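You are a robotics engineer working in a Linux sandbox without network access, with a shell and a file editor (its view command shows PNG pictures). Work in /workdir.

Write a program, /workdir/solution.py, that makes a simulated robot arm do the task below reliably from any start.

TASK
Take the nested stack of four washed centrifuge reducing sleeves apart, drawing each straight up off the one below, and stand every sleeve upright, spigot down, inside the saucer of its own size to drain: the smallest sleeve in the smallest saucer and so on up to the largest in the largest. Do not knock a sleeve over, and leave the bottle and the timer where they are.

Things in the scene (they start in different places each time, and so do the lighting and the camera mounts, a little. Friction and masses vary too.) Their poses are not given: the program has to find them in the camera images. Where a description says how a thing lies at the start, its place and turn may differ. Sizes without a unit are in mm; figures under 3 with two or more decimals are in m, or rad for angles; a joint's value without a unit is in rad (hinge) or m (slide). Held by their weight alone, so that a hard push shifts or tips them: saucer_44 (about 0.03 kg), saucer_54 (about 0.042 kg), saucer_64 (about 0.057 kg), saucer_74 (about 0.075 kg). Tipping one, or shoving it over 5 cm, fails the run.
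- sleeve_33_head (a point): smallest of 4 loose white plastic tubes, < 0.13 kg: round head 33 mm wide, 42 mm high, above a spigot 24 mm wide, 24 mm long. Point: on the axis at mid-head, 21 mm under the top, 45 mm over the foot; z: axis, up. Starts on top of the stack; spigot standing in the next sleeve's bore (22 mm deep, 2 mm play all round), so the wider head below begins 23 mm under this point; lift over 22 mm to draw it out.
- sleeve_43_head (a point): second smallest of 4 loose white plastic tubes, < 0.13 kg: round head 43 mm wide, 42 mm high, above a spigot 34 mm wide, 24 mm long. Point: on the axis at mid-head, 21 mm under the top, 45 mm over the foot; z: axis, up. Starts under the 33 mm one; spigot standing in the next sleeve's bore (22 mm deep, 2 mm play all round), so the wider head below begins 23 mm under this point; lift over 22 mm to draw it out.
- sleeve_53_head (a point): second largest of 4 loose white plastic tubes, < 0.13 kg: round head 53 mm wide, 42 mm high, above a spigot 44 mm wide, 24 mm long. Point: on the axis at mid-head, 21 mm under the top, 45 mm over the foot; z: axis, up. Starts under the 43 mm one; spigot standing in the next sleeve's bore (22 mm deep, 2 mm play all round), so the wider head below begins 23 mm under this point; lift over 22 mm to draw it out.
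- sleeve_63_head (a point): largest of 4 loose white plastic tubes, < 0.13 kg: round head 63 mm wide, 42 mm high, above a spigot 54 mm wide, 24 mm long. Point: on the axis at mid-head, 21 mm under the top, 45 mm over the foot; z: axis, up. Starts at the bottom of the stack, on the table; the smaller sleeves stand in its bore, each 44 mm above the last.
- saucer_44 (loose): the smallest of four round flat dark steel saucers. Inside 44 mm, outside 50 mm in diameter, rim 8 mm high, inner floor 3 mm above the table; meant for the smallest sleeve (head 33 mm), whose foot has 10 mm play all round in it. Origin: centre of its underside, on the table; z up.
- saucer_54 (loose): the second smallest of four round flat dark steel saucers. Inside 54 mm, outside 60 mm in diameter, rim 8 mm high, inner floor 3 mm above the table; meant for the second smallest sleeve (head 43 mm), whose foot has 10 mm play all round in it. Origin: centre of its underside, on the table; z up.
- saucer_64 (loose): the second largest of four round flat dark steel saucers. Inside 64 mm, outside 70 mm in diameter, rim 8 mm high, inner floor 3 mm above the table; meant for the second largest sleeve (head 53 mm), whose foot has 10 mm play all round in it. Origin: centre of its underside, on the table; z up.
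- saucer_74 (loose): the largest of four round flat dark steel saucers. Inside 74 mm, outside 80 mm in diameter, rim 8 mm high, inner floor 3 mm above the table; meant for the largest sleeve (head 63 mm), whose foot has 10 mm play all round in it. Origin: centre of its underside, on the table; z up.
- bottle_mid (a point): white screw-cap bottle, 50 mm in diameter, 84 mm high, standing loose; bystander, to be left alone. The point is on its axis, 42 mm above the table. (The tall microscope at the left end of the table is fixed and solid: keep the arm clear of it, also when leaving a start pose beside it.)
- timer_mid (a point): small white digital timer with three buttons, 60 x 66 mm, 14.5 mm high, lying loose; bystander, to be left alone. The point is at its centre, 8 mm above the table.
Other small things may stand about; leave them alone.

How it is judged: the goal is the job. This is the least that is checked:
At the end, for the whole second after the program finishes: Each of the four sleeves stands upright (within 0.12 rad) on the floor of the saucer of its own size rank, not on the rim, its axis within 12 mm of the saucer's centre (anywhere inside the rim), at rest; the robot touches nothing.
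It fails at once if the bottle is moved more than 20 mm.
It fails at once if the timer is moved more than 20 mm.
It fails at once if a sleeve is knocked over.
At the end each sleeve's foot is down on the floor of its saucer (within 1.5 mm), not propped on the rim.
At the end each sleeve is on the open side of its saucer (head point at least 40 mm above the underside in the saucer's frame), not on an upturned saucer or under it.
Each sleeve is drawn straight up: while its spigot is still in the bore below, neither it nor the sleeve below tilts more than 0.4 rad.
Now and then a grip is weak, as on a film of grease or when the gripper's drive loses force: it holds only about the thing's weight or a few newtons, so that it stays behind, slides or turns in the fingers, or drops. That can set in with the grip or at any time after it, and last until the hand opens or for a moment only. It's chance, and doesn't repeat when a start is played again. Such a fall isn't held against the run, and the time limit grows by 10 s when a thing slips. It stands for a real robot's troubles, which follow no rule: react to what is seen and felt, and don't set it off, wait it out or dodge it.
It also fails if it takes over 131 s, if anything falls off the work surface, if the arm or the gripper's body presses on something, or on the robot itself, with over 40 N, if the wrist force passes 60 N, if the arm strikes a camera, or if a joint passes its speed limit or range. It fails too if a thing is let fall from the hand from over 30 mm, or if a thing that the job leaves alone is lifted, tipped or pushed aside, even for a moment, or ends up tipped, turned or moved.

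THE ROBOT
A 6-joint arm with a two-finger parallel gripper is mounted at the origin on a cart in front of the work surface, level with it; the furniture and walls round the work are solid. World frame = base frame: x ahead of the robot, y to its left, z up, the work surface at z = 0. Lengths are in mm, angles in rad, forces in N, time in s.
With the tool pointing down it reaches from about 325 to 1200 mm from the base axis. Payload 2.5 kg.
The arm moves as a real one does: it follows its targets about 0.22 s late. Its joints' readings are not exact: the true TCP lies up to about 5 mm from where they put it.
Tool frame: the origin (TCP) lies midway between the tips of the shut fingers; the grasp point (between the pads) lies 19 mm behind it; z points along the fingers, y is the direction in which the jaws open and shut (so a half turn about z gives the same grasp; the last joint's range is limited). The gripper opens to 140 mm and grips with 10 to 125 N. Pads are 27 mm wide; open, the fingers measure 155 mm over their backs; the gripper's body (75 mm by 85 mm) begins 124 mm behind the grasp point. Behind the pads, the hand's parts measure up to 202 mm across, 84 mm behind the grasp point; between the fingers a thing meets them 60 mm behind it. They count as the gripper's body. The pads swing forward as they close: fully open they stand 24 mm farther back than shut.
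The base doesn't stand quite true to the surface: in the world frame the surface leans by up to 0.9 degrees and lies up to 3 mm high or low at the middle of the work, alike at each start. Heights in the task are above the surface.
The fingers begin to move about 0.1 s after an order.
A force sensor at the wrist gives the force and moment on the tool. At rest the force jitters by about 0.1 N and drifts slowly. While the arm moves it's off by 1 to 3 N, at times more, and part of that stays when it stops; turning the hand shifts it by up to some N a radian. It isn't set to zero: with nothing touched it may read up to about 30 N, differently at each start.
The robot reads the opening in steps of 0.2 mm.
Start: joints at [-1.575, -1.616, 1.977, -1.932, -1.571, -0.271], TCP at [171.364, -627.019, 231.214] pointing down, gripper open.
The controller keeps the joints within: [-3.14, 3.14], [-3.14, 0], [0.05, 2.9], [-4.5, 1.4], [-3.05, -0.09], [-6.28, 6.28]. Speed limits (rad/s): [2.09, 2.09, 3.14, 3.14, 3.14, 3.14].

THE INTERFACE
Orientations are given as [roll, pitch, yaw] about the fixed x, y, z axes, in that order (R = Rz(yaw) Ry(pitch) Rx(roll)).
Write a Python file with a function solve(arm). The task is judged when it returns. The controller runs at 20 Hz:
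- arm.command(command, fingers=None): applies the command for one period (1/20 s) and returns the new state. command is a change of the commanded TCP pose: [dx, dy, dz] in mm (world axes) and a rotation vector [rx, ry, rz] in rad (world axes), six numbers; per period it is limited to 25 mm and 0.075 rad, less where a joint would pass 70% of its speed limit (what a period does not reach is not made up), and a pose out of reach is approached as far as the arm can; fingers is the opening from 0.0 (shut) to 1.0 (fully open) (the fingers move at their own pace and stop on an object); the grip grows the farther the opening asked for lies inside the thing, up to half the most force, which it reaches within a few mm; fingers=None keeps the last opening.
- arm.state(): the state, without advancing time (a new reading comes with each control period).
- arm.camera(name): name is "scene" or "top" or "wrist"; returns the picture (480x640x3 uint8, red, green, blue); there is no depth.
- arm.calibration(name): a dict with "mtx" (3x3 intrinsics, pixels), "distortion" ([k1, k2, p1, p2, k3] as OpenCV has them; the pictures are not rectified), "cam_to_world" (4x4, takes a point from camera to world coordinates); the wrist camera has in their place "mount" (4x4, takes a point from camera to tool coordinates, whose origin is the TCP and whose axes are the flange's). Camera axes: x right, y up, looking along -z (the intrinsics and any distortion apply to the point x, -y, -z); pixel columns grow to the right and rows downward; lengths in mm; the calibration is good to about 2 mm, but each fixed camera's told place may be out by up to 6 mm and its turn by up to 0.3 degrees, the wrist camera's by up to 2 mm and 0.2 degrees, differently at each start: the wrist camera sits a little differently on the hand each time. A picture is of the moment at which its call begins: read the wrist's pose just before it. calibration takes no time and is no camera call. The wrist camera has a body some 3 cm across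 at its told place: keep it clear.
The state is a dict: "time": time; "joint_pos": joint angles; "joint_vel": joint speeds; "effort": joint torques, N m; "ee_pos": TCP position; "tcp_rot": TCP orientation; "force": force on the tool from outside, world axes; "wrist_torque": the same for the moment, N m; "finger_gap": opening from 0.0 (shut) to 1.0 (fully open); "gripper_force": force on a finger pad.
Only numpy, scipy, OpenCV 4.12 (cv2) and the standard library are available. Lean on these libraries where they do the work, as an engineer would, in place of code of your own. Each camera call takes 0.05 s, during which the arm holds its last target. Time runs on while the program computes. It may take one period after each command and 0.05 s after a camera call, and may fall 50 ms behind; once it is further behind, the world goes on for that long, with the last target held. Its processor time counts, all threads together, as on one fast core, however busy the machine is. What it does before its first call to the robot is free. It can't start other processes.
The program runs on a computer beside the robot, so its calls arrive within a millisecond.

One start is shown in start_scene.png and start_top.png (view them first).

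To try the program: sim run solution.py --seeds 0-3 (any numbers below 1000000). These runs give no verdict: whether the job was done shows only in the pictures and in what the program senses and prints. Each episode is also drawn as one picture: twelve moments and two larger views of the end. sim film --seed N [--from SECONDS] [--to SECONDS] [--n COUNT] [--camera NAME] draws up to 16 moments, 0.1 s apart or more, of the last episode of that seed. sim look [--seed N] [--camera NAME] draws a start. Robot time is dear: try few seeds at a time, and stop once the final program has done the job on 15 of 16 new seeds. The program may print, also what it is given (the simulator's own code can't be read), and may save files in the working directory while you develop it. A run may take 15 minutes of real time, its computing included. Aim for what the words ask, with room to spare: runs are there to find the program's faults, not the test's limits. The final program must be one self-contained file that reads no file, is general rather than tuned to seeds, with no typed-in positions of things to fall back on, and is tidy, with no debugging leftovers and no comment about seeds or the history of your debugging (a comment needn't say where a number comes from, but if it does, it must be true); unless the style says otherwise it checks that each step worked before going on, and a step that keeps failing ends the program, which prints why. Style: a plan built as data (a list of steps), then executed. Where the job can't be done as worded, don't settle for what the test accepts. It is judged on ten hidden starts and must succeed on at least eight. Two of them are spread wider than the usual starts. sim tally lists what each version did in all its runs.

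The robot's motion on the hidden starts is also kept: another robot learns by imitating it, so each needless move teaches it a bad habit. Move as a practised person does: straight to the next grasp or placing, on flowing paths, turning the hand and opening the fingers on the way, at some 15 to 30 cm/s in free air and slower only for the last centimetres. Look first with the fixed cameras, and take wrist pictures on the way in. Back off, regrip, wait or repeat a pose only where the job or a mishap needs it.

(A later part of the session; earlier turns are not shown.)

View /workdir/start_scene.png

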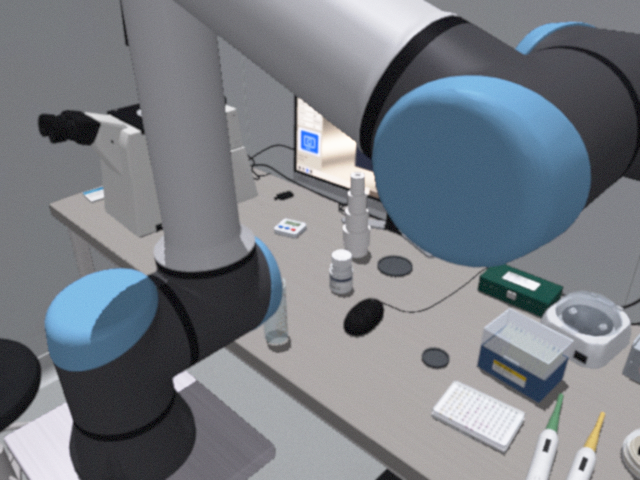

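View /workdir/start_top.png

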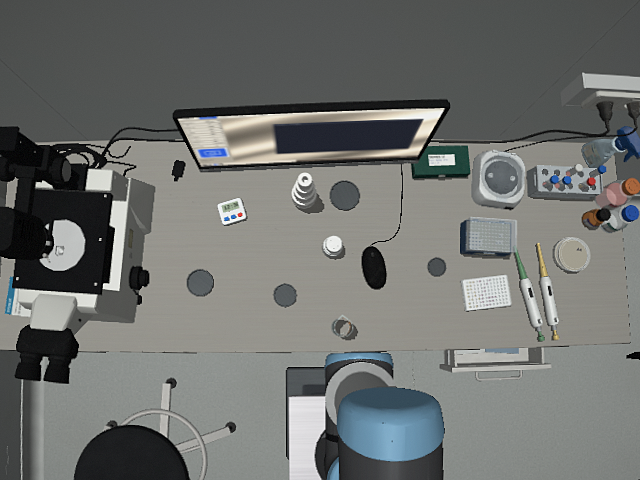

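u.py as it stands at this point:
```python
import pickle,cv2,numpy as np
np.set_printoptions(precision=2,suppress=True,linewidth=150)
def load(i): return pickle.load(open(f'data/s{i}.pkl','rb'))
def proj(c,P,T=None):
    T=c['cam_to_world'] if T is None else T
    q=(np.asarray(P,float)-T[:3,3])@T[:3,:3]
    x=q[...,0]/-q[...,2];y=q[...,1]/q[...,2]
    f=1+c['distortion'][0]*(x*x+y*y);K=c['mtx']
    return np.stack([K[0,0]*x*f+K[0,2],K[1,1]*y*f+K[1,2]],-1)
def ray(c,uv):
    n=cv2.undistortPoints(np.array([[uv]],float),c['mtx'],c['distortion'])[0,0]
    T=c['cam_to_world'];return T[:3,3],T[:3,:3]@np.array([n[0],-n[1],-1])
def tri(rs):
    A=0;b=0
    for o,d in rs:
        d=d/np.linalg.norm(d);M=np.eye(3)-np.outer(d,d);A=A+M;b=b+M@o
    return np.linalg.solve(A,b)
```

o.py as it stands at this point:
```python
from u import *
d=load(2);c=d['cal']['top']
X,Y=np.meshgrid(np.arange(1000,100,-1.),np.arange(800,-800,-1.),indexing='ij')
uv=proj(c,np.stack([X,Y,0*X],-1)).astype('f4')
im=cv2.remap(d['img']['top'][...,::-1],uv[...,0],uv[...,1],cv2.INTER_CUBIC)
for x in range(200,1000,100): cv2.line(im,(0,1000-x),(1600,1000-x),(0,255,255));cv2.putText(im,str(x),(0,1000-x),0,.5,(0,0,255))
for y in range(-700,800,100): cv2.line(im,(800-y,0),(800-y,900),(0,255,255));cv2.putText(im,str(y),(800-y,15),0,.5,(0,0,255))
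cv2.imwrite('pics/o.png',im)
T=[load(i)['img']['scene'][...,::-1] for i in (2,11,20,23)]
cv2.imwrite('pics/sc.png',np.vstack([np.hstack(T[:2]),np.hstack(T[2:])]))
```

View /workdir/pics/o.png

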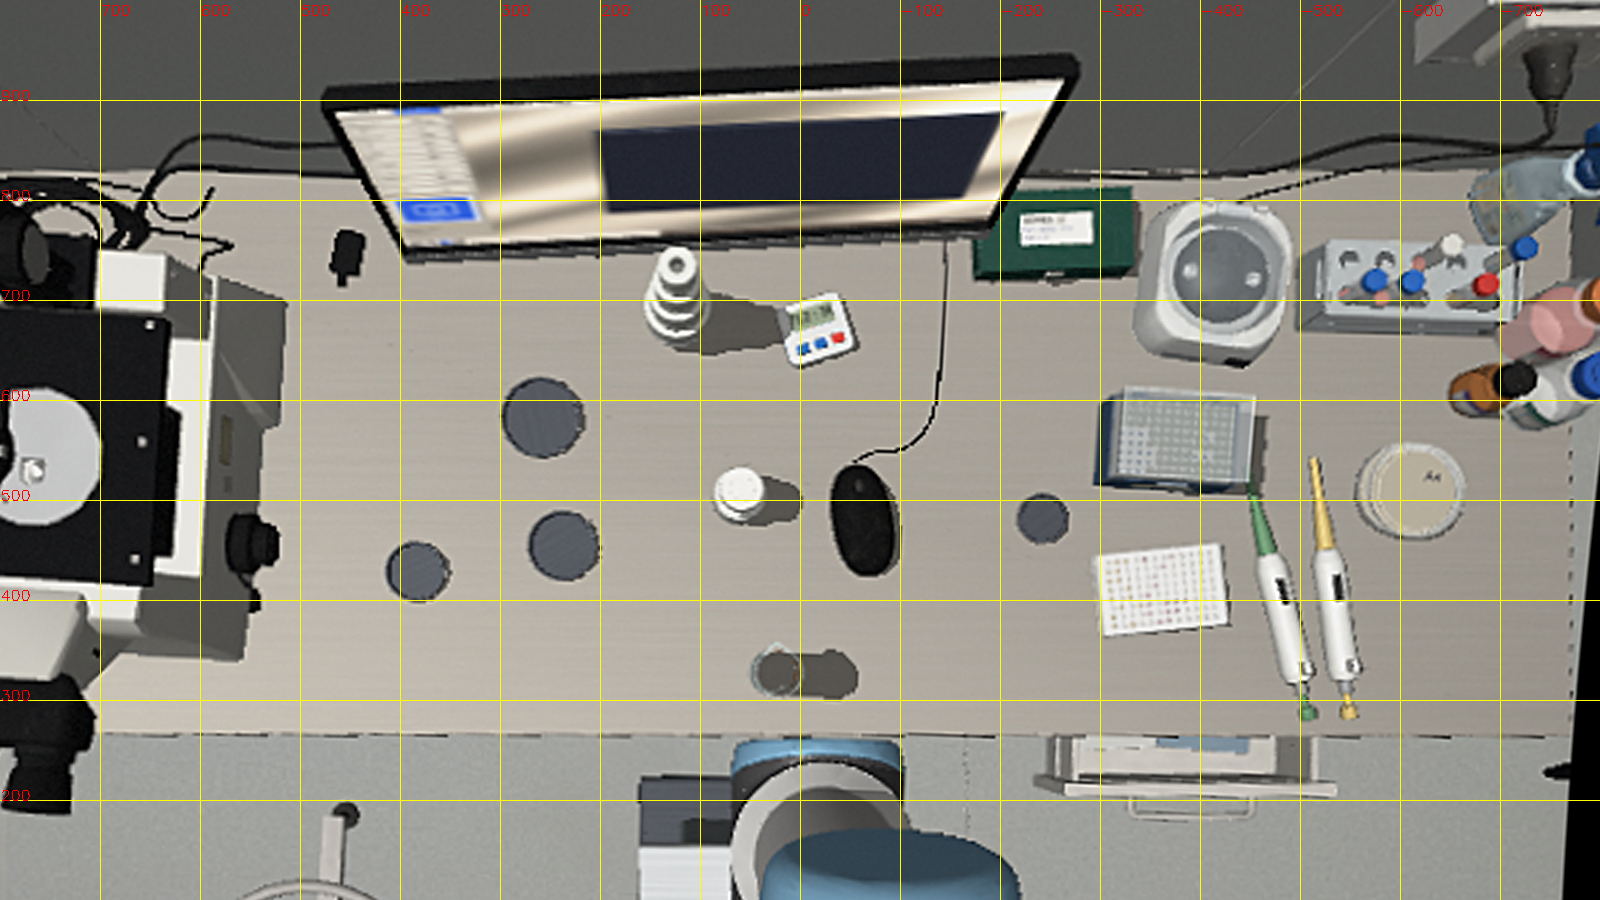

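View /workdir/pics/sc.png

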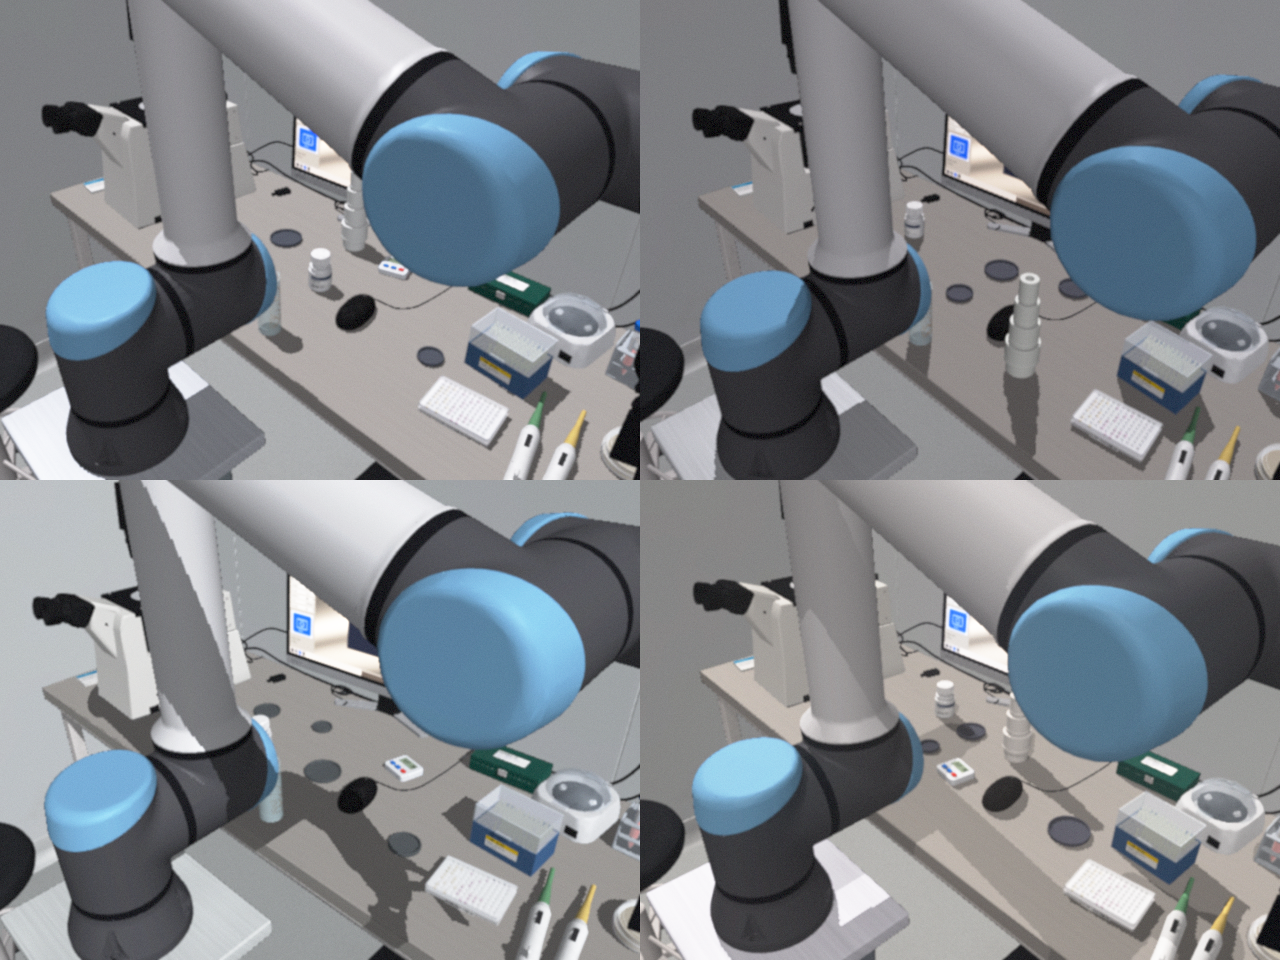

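```bash
cd /workdir; cat > o.py <<'E'
from u import *
T=[]
for i in (20,23,14,4,17,3):
    d=load(i);im=d['img']['top'][140:330,170:480]
    f=cv2.GaussianBlur(im.astype('f4')+4,(0,0),.8)
    c=np.log(f[...,2]/f[...,0]);c-=np.median(c)
    T.append(np.hstack([cv2.resize(x,None,fx=2.5,fy=2.5,interpolation=cv2.INTER_CUBIC) for x in (im[...,::-1],np.dstack([np.clip(100+c*400,0,255).astype('u1')]*3))]))
cv2.imwrite('pics/o.png',np.vstack(T[:3]))
d=load(20)
cv2.imwrite('pics/sc.png',np.hstack([cv2.resize(d['img']['scene'][0:240,200:400,::-1],None,fx=4,fy=4,interpolation=cv2.INTER_CUBIC),cv2.resize(d['img']['top'][0:240,100:300,::-1],None,fx=4,fy=4,interpolation=cv2.INTER_CUBIC)]))
E
python3 o.py
```

View /workdir/pics/o.png

View /workdir/pics/sc.png

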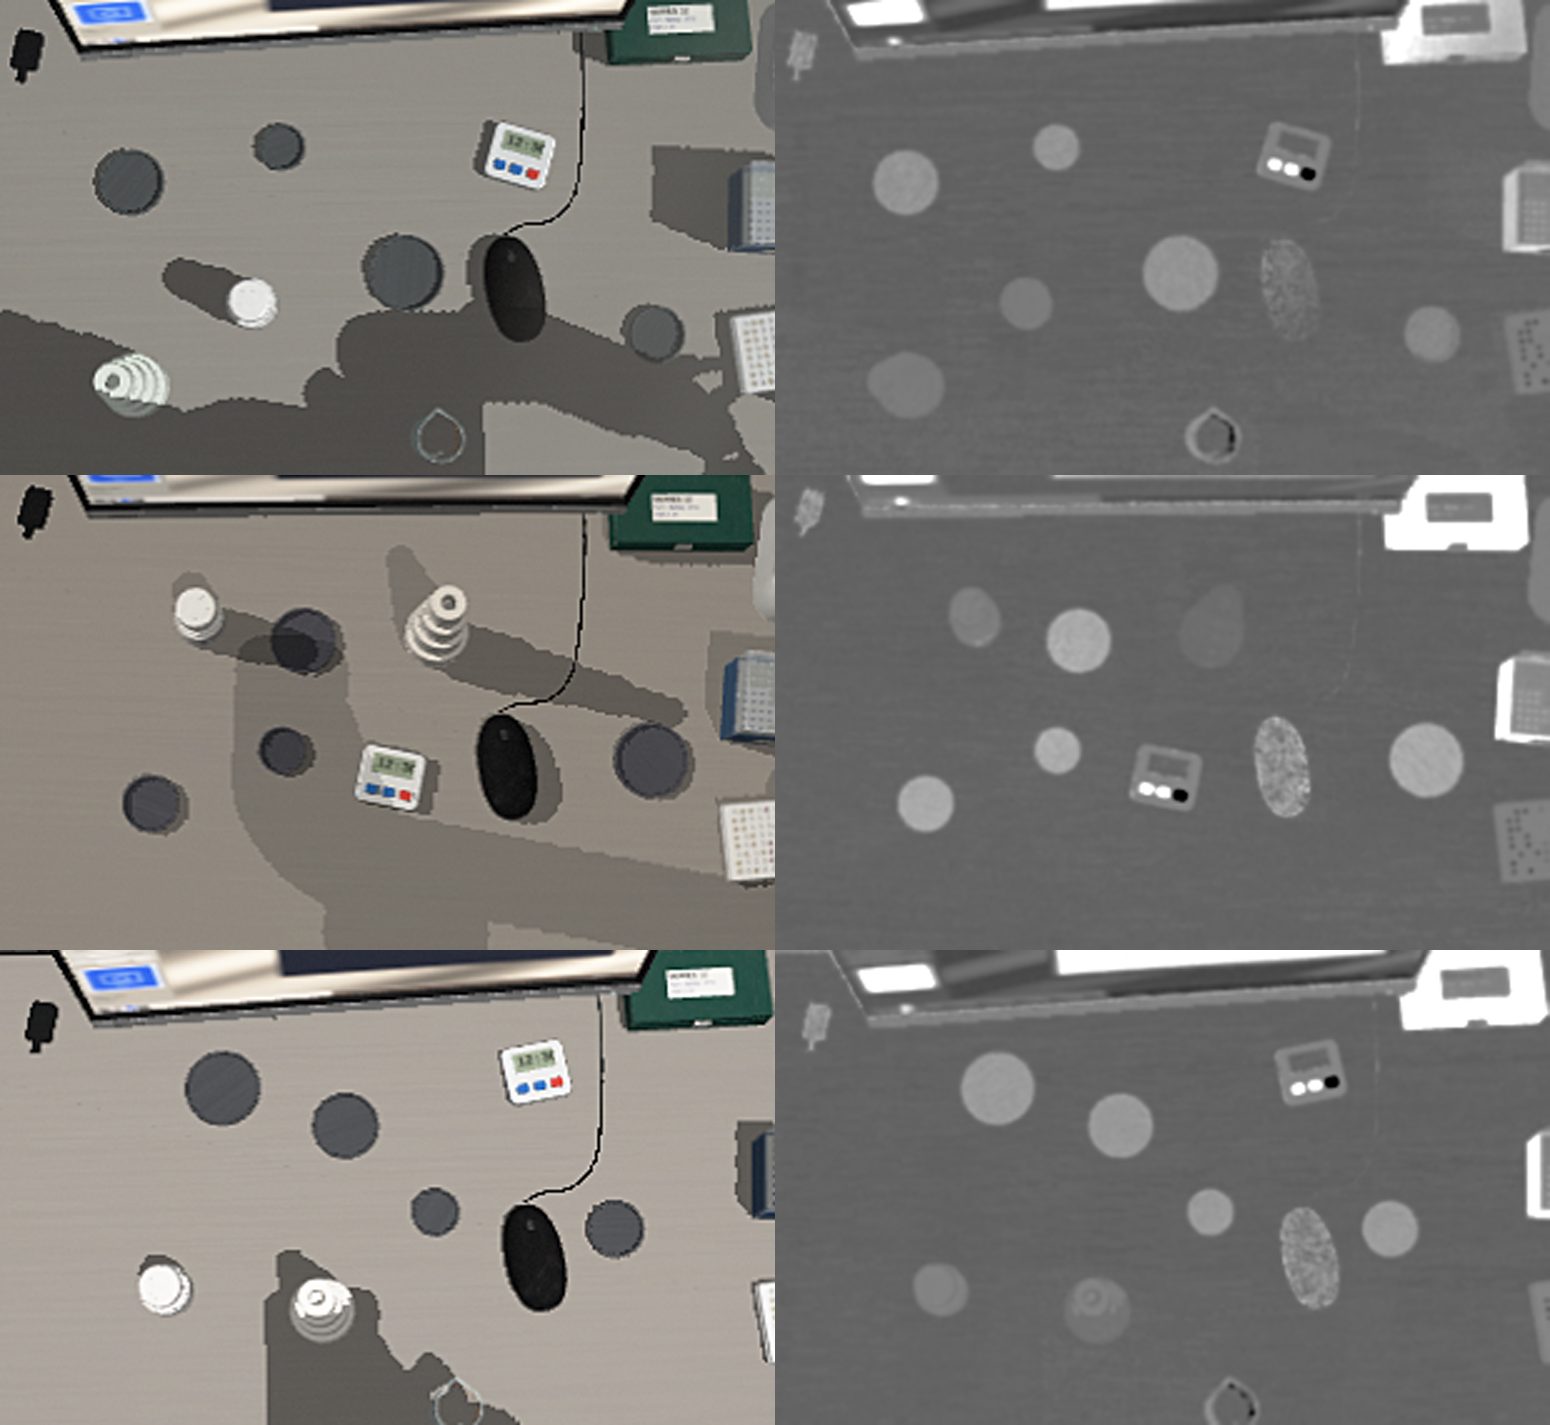

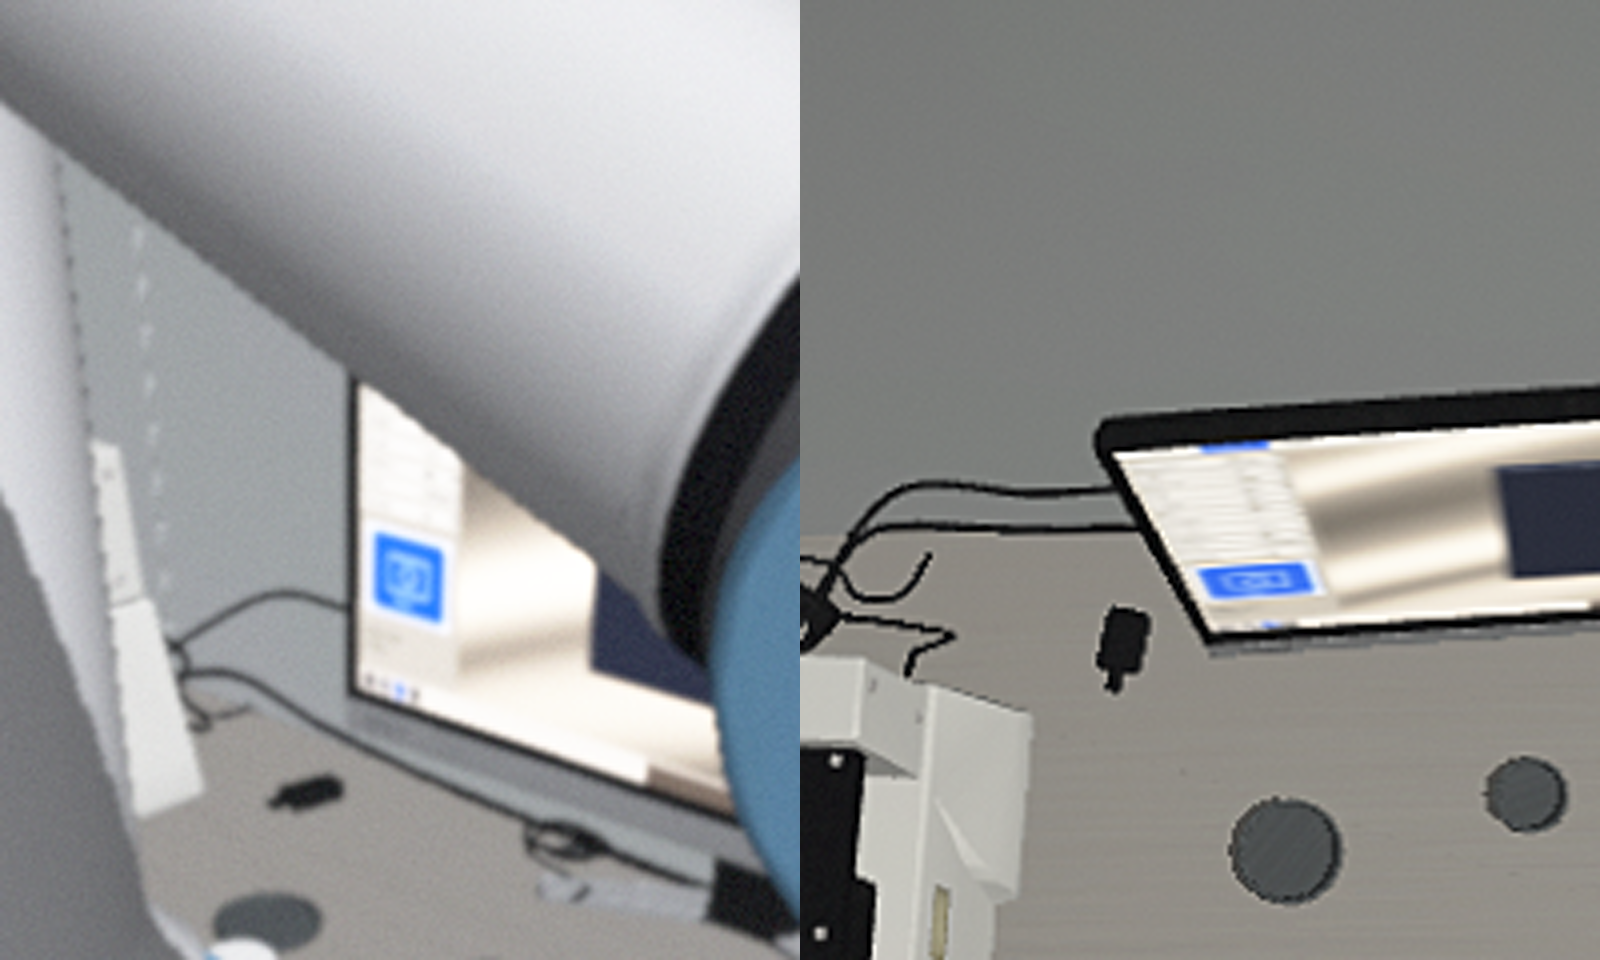

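```bash
cd /workdir; cat > o.py <<'E'
from u import *
d=load(20);S=d['cal']['scene'];T=d['cal']['top']
for s,t in [((355,690),(1210,640)),((408,578),(1255,580)),((200,790),(1030,712))]:
    print(tri([ray(S,(200+s[0]/4-.4,s[1]/4-.4)),ray(T,(100+(t[0]-800)/4-.4,t[1]/4-.4))]))
o,r=ray(T,(100+305/4,450/4))
for z in (350,400,450): print(o+r*(z-o[2])/r[2])
E
python3 o.py
cat > vis.py <<'E'
import numpy as np, cv2
from scipy import optimize, ndimage

HEAD_D=(33.,43.,53.,63.)
SAUCER_R=(25.,30.,35.,40.)
class View:
    def __init__(s,img,cal,pose):
        s.img=img;s.K=np.asarray(cal['mtx']);s.dist=np.asarray(cal['distortion'],float);s.pose=np.asarray(pose);s.eye=s.pose[:3,3]
        f=cv2.GaussianBlur(img,(0,0),.1).astype('f4')
        f=cv2.log(cv2.GaussianBlur(f,(0,0),.7)+6)
        s.light=f[...,1].copy(); s.blue=f[...,2]-f[...,0]
    def project(s,P):
        q=(P-s.eye)@s.pose[:3,:3]
        x=-q[...,0]/q[...,2];y=q[...,1]/q[...,2]
        f=1+s.dist[0]*(x*x+y*y);K=s.K
        return np.stack([K[0,0]*x*f+K[0,2],K[1,1]*y*f+K[1,2]],-1)
    def sample(s,ch,uv):
        uv=uv.astype('f4')
        return cv2.remap(ch,uv,None,cv2.INTER_LINEAR,borderMode=cv2.BORDER_REPLICATE)
STEP=2.5
XS=np.arange(300,790,STEP);YS=np.arange(-380,560,STEP)
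def plan_view(v,ch,z):
    X,Y=np.meshgrid(XS,YS,indexing='ij')
    return v.sample(ch,v.project(np.stack([X,Y,np.full_like(X,z)],-1)))
def ring(r0,r1):
    a=np.arange(-22,23)*STEP;r=np.hypot(*np.meshgrid(a,a))
    k=np.clip((r1-r)/STEP+.5,0,1)*(np.clip((r-r0)/STEP+.5,0,1) if r0 else 1)
    return (k/k.sum()).astype('f4')
def mean(im,r0,r1): return cv2.filter2D(im,-1,ring(r0,r1),borderType=cv2.BORDER_REPLICATE)
def peaks(S,n,sep=45):
    S=S.copy();out=[]
    for _ in range(n):
        i,j=np.unravel_index(S.argmax(),S.shape);out.append((i,j,S[i,j]))
        cv2.circle(S,(int(j),int(i)),int(sep/STEP),-9,-1)
    return out
def saucers(v):
    b=plan_view(v,v.blue,6);l=plan_view(v,v.light,6)
    b-=np.median(b);l-=np.median(l)
    m=np.clip((b-.06)/.08,0,1)*np.clip((.55-b)/.1,0,1)*np.clip(-l/.15,0,1)*np.clip((l+1.75)/.3,0,1)
    S=np.array([mean(m,0,r-1)-mean(m,r+1,r+6) for r in SAUCER_R])
    c=peaks(S.max(0),7)
    sc=np.array([S[:,max(i-2,0):i+3,max(j-2,0):j+3].max((1,2)) for i,j,_ in c])
    r,k=optimize.linear_sum_assignment(sc.T,maximize=True)
    return [(XS[c[q][0]],YS[c[q][1]],sc[q,n]) for n,q in enumerate(k)],[x[2] for x in c][4],m
E
cat > t.py <<'E'
from u import *
from vis import *
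M=[]
for i in range(24):
    d=load(i);c=d['cal']['top'];v=View(d['img']['top'],c,c['cam_to_world'])
    s,n,m=saucers(v);M.append(m[::-1,::-1])
    b=plan_view(v,v.blue,6);l=plan_view(v,v.light,6);ij=[(int((x-300)/2.5),int((y+380)/2.5)) for x,y,_ in s]
    print(i,np.array(s).ravel(),'%.2f'%n,np.array([[b[q]-np.median(b),l[q]-np.median(l)] for q in ij]).mean(0))
cv2.imwrite('pics/o.png',255*np.vstack([np.hstack(M[r*4:r*4+4]) for r in range(6)]))
E
python3 t.py
```

View /workdir/pics/o.png

```text
[706.6  363.64 122.31]
[718.74 324.13 205.97]
[688.48 503.67  11.6 ]
[745.52 381.38 350.  ]
[727.42 370.35 400.  ]
[709.32 359.32 450.  ]
0 [ 415.   -190.      0.83  447.5   240.      0.86  385.    340.      0.89  665.    105.      0.91] 0.38 [ 0.13 -0.48]
1 [ 677.5    97.5     0.95  390.    410.      0.96  452.5  -157.5     0.97  537.5    57.5     0.97] 0.37 [ 0.19 -0.47]
2 [ 482.5  -240.      0.95  427.5   385.      0.95  455.    237.5     0.97  582.5   260.      0.97] 0.31 [ 0.19 -0.58]
3 [562.5  325.     0.91 610.    75.     0.92 450.   340.     0.93 657.5  -35.     0.93] 0.39 [ 0.14 -0.52]
4 [ 417.5   355.      0.9   655.    272.5     0.91  605.    -47.5     0.91  425.   -182.5     0.94] 0.28 [ 0.15 -0.54]
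5 [512.5   50.     0.91 470.   172.5    0.91 615.    27.5    0.93 565.   315.     0.94] 0.30 [ 0.15 -0.6 ]
6 [ 622.5    17.5     0.55  512.5    57.5     0.59  470.   -207.5     0.56  420.    197.5     0.62] 0.55 [ 0.11 -0.46]
7 [ 512.5  -172.5     0.93  665.    147.5     0.93  382.5   375.      0.94  615.    -90.      0.96] 0.27 [ 0.16 -0.55]
8 [592.5   -5.     0.93 640.   287.5    0.94 582.5   97.5    0.94 425.   210.     0.95] 0.31 [ 0.16 -0.6 ]
9 [452.5  105.     0.94 602.5  330.     0.96 647.5  -80.     0.96 477.5  217.5    0.97] 0.27 [ 0.17 -0.55]
10 [670.    17.5    0.83 432.5  247.5    0.69 650.   262.5    0.69 510.    82.5    0.76] 0.36 [ 0.13 -0.41]
11 [395.   335.     0.92 472.5   77.5    0.93 667.5  -82.5    0.94 605.    75.     0.95] 0.36 [ 0.15 -0.59]
12 [ 595.    317.5     0.92  447.5  -187.5     0.93  435.    265.      0.94  665.    137.5     0.95] 0.30 [ 0.15 -0.5 ]
13 [ 475.    125.      0.82  512.5   272.5     0.85  417.5  -175.      0.92  620.    265.      0.84] 0.57 [ 0.13 -0.4 ]
14 [ 522.5    45.      0.84  500.   -142.5     0.87  615.    135.      0.82  657.5   262.5     0.87] 0.33 [ 0.13 -0.64]
15 [ 657.5    15.      0.62  490.   -155.      0.67  600.    247.5     0.62  382.5   362.5     0.63] 0.59 [ 0.12 -0.45]
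16 [605.   112.5    0.78 402.5  235.     0.83 612.5  -25.     0.88 447.5  400.     0.87] 0.25 [ 0.13 -0.62]
17 [682.5  107.5    0.86 450.   145.     0.82 570.   275.     0.84 387.5  337.5    0.87] 0.55 [ 0.14 -0.49]
18 [ 432.5   372.5     0.92  510.     97.5     0.93  457.5  -160.      0.95  670.     -5.      0.94] 0.36 [ 0.16 -0.54]
19 [ 442.5   322.5     0.52  397.5  -182.5     0.87  450.    172.5     0.63  652.5   102.5     0.75] 0.39 [ 0.12 -0.46]
20 [ 627.5   172.5     0.66  737.5  -205.      0.57  592.5   330.      0.65  492.5    45.      0.66] 0.52 [ 0.19 -0.55]
21 [600.   357.5    0.64 602.5   82.5    0.75 447.5  307.5    0.7  467.5  192.5    0.76] 0.60 [ 0.12 -0.47]
22 [ 460.     50.      0.96  592.5    92.5     0.96  452.5   217.5     0.95  407.5  -155.      0.95] 0.28 [ 0.17 -0.5 ]
23 [ 487.5   170.      0.94  427.5   305.      0.95  602.5   150.      0.95  485.   -220.      0.98] 0.29 [ 0.17 -0.78]
[ WARN:0@2.227] global loadsave.cpp:1063 imwrite_ Unsupported depth image for selected encoder is fallbacked to CV_8U.
```

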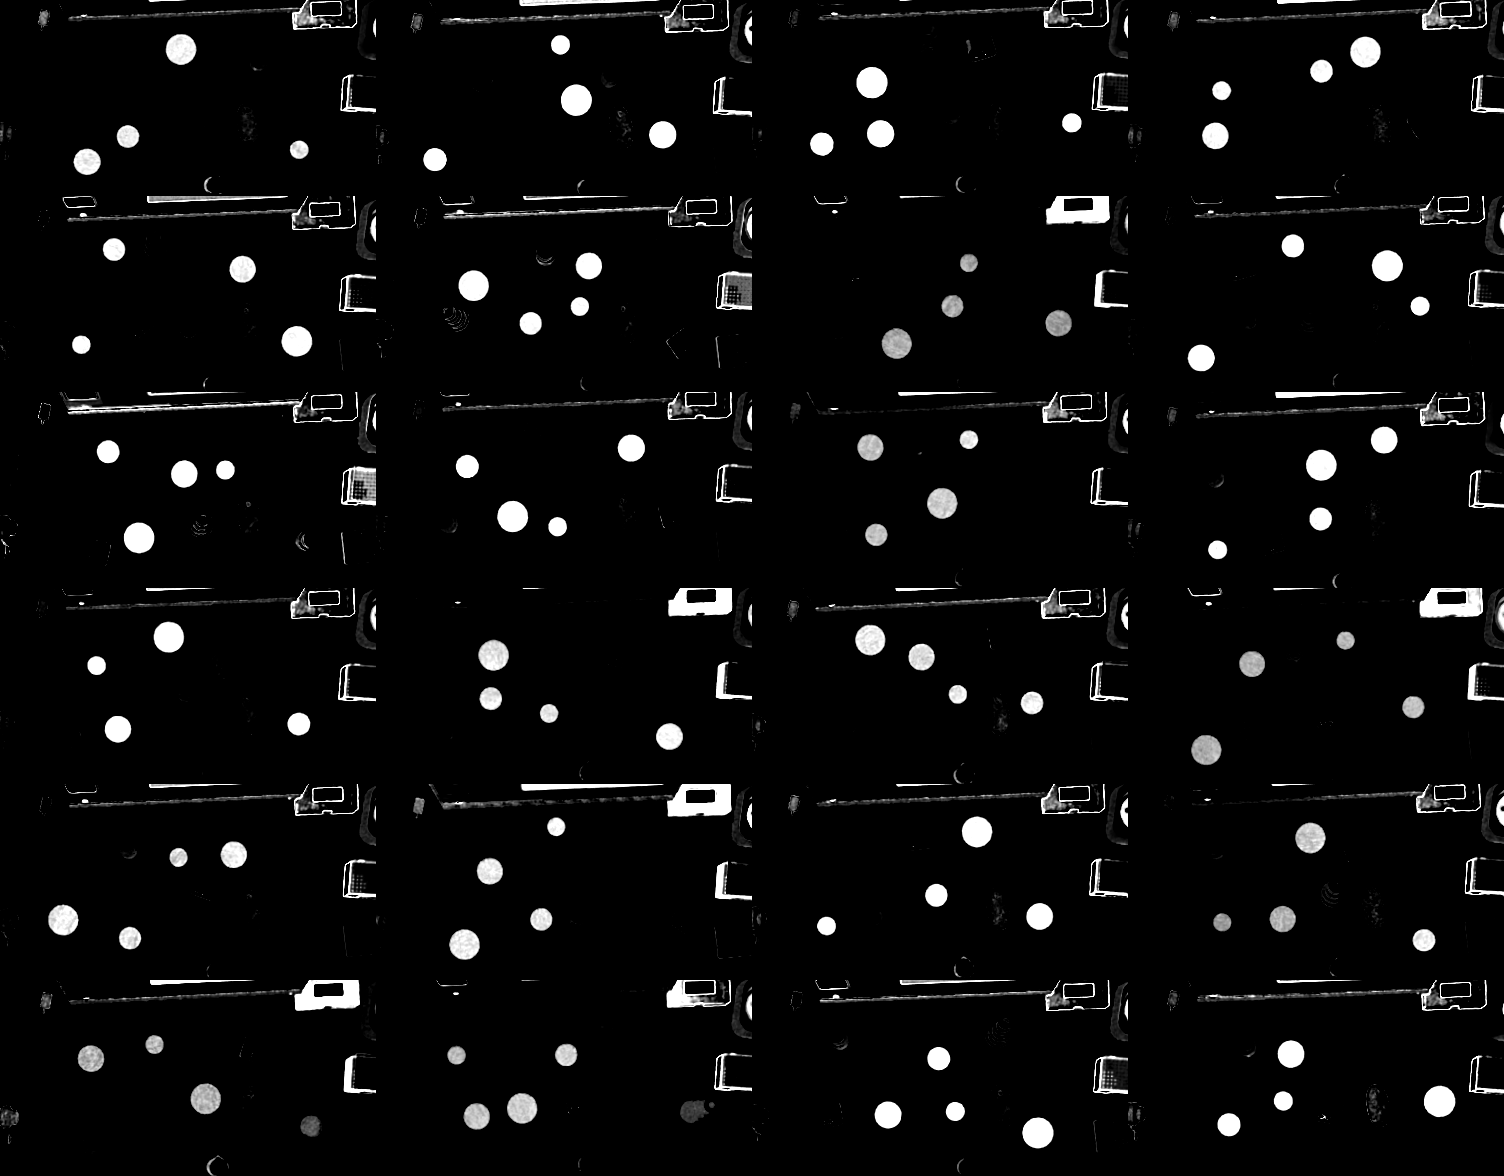

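```bash
cd /workdir; cat >> vis.py <<'E'
def slope(im,soft):
    gx=cv2.Sobel(im,-1,0,1,scale=1/8);gy=cv2.Sobel(im,-1,1,0,scale=1/8)
    n=np.sqrt(gx*gx+gy*gy+soft*soft)
    return gx/n,gy/n
def rim(g,r):
    n=int(r/STEP)+2;a=np.arange(-n,n+1)*STEP;Y,X=np.meshgrid(a,a);d=np.hypot(X,Y)+1e-6
    w=np.clip(1-abs(d-r)/STEP,0,1);w/=w.sum()
    return -cv2.filter2D(g[0],-1,(w*X/d).astype('f4'))-cv2.filter2D(g[1],-1,(w*Y/d).astype('f4'))
def slope(im,soft):
    gx=cv2.Sobel(im,-1,0,1,scale=1/8);gy=cv2.Sobel(im,-1,1,0,scale=1/8)
    n=np.sqrt(gx*gx+gy*gy+soft*soft)
    return gx/n,gy/n
def saucers(v):
    b=plan_view(v,v.blue,6);l=plan_view(v,v.light,6);l-=np.median(l)
    g=slope(b,.012);gl=slope(-l,.05)
    dark=np.clip(1-l/.1,0,1)*np.clip(.2-l/.2,0,1)*np.clip((l+1.9)/.3,0,1)
    S=np.array([(.7*rim(g,r)+.3*rim(gl,r))*mean(dark,0,r-4) for r in SAUCER_R])
    c=peaks(S.max(0),7)
    sc=np.array([S[:,max(i-2,0):i+3,max(j-2,0):j+3].max((1,2)) for i,j,_ in c])
    r,k=optimize.linear_sum_assignment(sc.T,maximize=True)
    return [(XS[c[q][0]],YS[c[q][1]],sc[q,n]) for n,q in enumerate(k)],[x[2] for x in c][4],S.max(0)
def stack(v):
    S=0
    for k in range(4):
        l=plan_view(v,v.light,198-44*k);g=slope(l,.04)
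        S=S+rim(g,HEAD_D[k]/2)*(1 if k in(1,2) else 1.5)
        if k==0:
            S=S-1.*rim(g,7.5)
            w=np.clip((mean(l,9,15)-np.median(l))/.2,0,1)
    return S/6*w
def bottle(v):
    l=plan_view(v,v.light,84);w=mean(np.clip((l-np.median(l))/.2,0,1),0,15)
    return w**2*(rim(slope(l,.04),20)+rim(slope(plan_view(v,v.light,58),.04),25))/2
E
cat > t.py <<'E'
from u import *
from vis import *
import time
M=[]
for i in range(24):
    d=load(i);c=d['cal']['top'];t=time.process_time();v=View(d['img']['top'],c,c['cam_to_world'])
    s,n,m=saucers(v);S=stack(v);p=peaks(S,2);B=bottle(v);cv2.circle(B,(int(p[0][1]),int(p[0][0])),24,0,-1);q=peaks(B,2)
    print(i,np.array(s)[:,2],'%.2f'%n,'|',XS[p[0][0]],YS[p[0][1]],'%.2f %.2f'%(p[0][2],p[1][2]),'|',XS[q[0][0]],YS[q[0][1]],'%.2f %.2f'%(q[0][2],q[1][2]),'%.2f'%(time.process_time()-t))
    im=d['img']['top'][...,::-1].copy()
    for k,(x,y,_) in enumerate(s): cv2.putText(im,str(k),tuple(v.project(np.array([x,y,6.])).astype(int)+[-4,4]),0,.4,(0,255,255))
    cv2.circle(im,v.project(np.array([XS[p[0][0]],YS[p[0][1]],198])).round().astype(int),2,(0,0,255),-1)
    cv2.circle(im,v.project(np.array([XS[q[0][0]],YS[q[0][1]],84])).round().astype(int),2,(0,200,0),-1)
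    M.append(im[120:340,140:500])
cv2.imwrite('pics/o.png',np.vstack([np.hstack(M[r*4:r*4+4]) for r in range(6)]))
E
python3 t.py
```

View /workdir/pics/o.png

```text
0 [0.96 0.96 0.96 0.96] 0.58 | 570.0 285.0 0.55 0.43 | 632.5 -87.5 0.86 0.51 0.16
1 [0.97 0.97 0.97 0.97] 0.57 | 405.0 267.5 0.76 0.33 | 595.0 -25.0 0.85 0.56 0.14
2 [0.97 0.96 0.97 0.97] 0.52 | 680.0 122.5 0.64 0.46 | 500.0 62.5 0.85 0.51 0.16
3 [0.97 0.97 0.96 0.97] 0.54 | 407.5 245.0 0.65 0.45 | 512.5 77.5 0.89 0.57 0.16
4 [0.97 0.97 0.97 0.97] 0.55 | 650.0 172.5 0.64 0.37 | 457.5 87.5 0.84 0.47 0.16
5 [0.97 0.97 0.96 0.97] 0.54 | 477.5 350.0 0.67 0.32 | 635.0 135.0 0.85 0.51 0.16
6 [0.94 0.95 0.95 0.95] 0.52 | 617.5 160.0 0.68 0.29 | 447.5 345.0 0.86 0.50 0.16
7 [0.97 0.96 0.97 0.97] 0.49 | 470.0 107.5 0.73 0.38 | 477.5 257.5 0.90 0.54 0.16
8 [0.97 0.97 0.97 0.97] 0.51 | 455.0 62.5 0.67 0.30 | 415.0 -202.5 0.84 0.52 0.18
9 [0.97 0.98 0.97 0.97] 0.56 | 655.0 167.5 0.69 0.36 | 460.0 375.0 0.84 0.55 0.17
10 [0.96 0.95 0.96 0.96] 0.56 | 480.0 -155.0 0.63 0.41 | 652.5 147.5 0.88 0.52 0.17
11 [0.95 0.95 0.97 0.96] 0.56 | 392.5 -160.0 0.77 0.46 | 572.5 340.0 0.84 0.54 0.17
12 [0.97 0.97 0.96 0.97] 0.58 | 585.0 10.0 0.62 0.34 | 527.5 92.5 0.81 0.54 0.17
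13 [0.96 0.96 0.96 0.96] 0.55 | 642.5 120.0 0.74 0.32 | 427.5 385.0 0.93 0.54 0.16
14 [0.97 0.96 0.97 0.96] 0.60 | 422.5 162.5 0.76 0.42 | 445.0 320.0 0.89 0.52 0.18
15 [0.95 0.95 0.94 0.95] 0.51 | 432.5 267.5 0.67 0.34 | 622.5 145.0 0.81 0.48 0.17
16 [0.97 0.96 0.96 0.96] 0.53 | 485.0 -180.0 0.66 0.29 | 622.5 235.0 0.84 0.49 0.16
17 [0.96 0.96 0.96 0.97] 0.56 | 655.0 -40.0 0.64 0.41 | 455.0 57.5 0.89 0.56 0.16
18 [0.97 0.97 0.97 0.96] 0.56 | 607.5 280.0 0.64 0.43 | 455.0 257.5 0.86 0.55 0.16
19 [0.95 0.96 0.95 0.96] 0.55 | 507.5 47.5 0.72 0.30 | 620.0 337.5 0.90 0.56 0.16
20 [0.94 0.8  0.95 0.9 ] 0.58 | 380.0 322.5 0.77 0.51 | 460.0 202.5 0.90 0.52 0.16
21 [0.96 0.95 0.95 0.96] 0.57 | 457.5 -227.5 0.68 0.45 | 680.0 -20.0 0.82 0.55 0.17
22 [0.98 0.97 0.97 0.97] 0.52 | 640.0 -50.0 0.70 0.27 | 635.0 337.5 0.85 0.52 0.17
23 [0.95 0.96 0.96 0.97] 0.51 | 605.0 15.0 0.75 0.42 | 620.0 260.0 0.86 0.56 0.17
```

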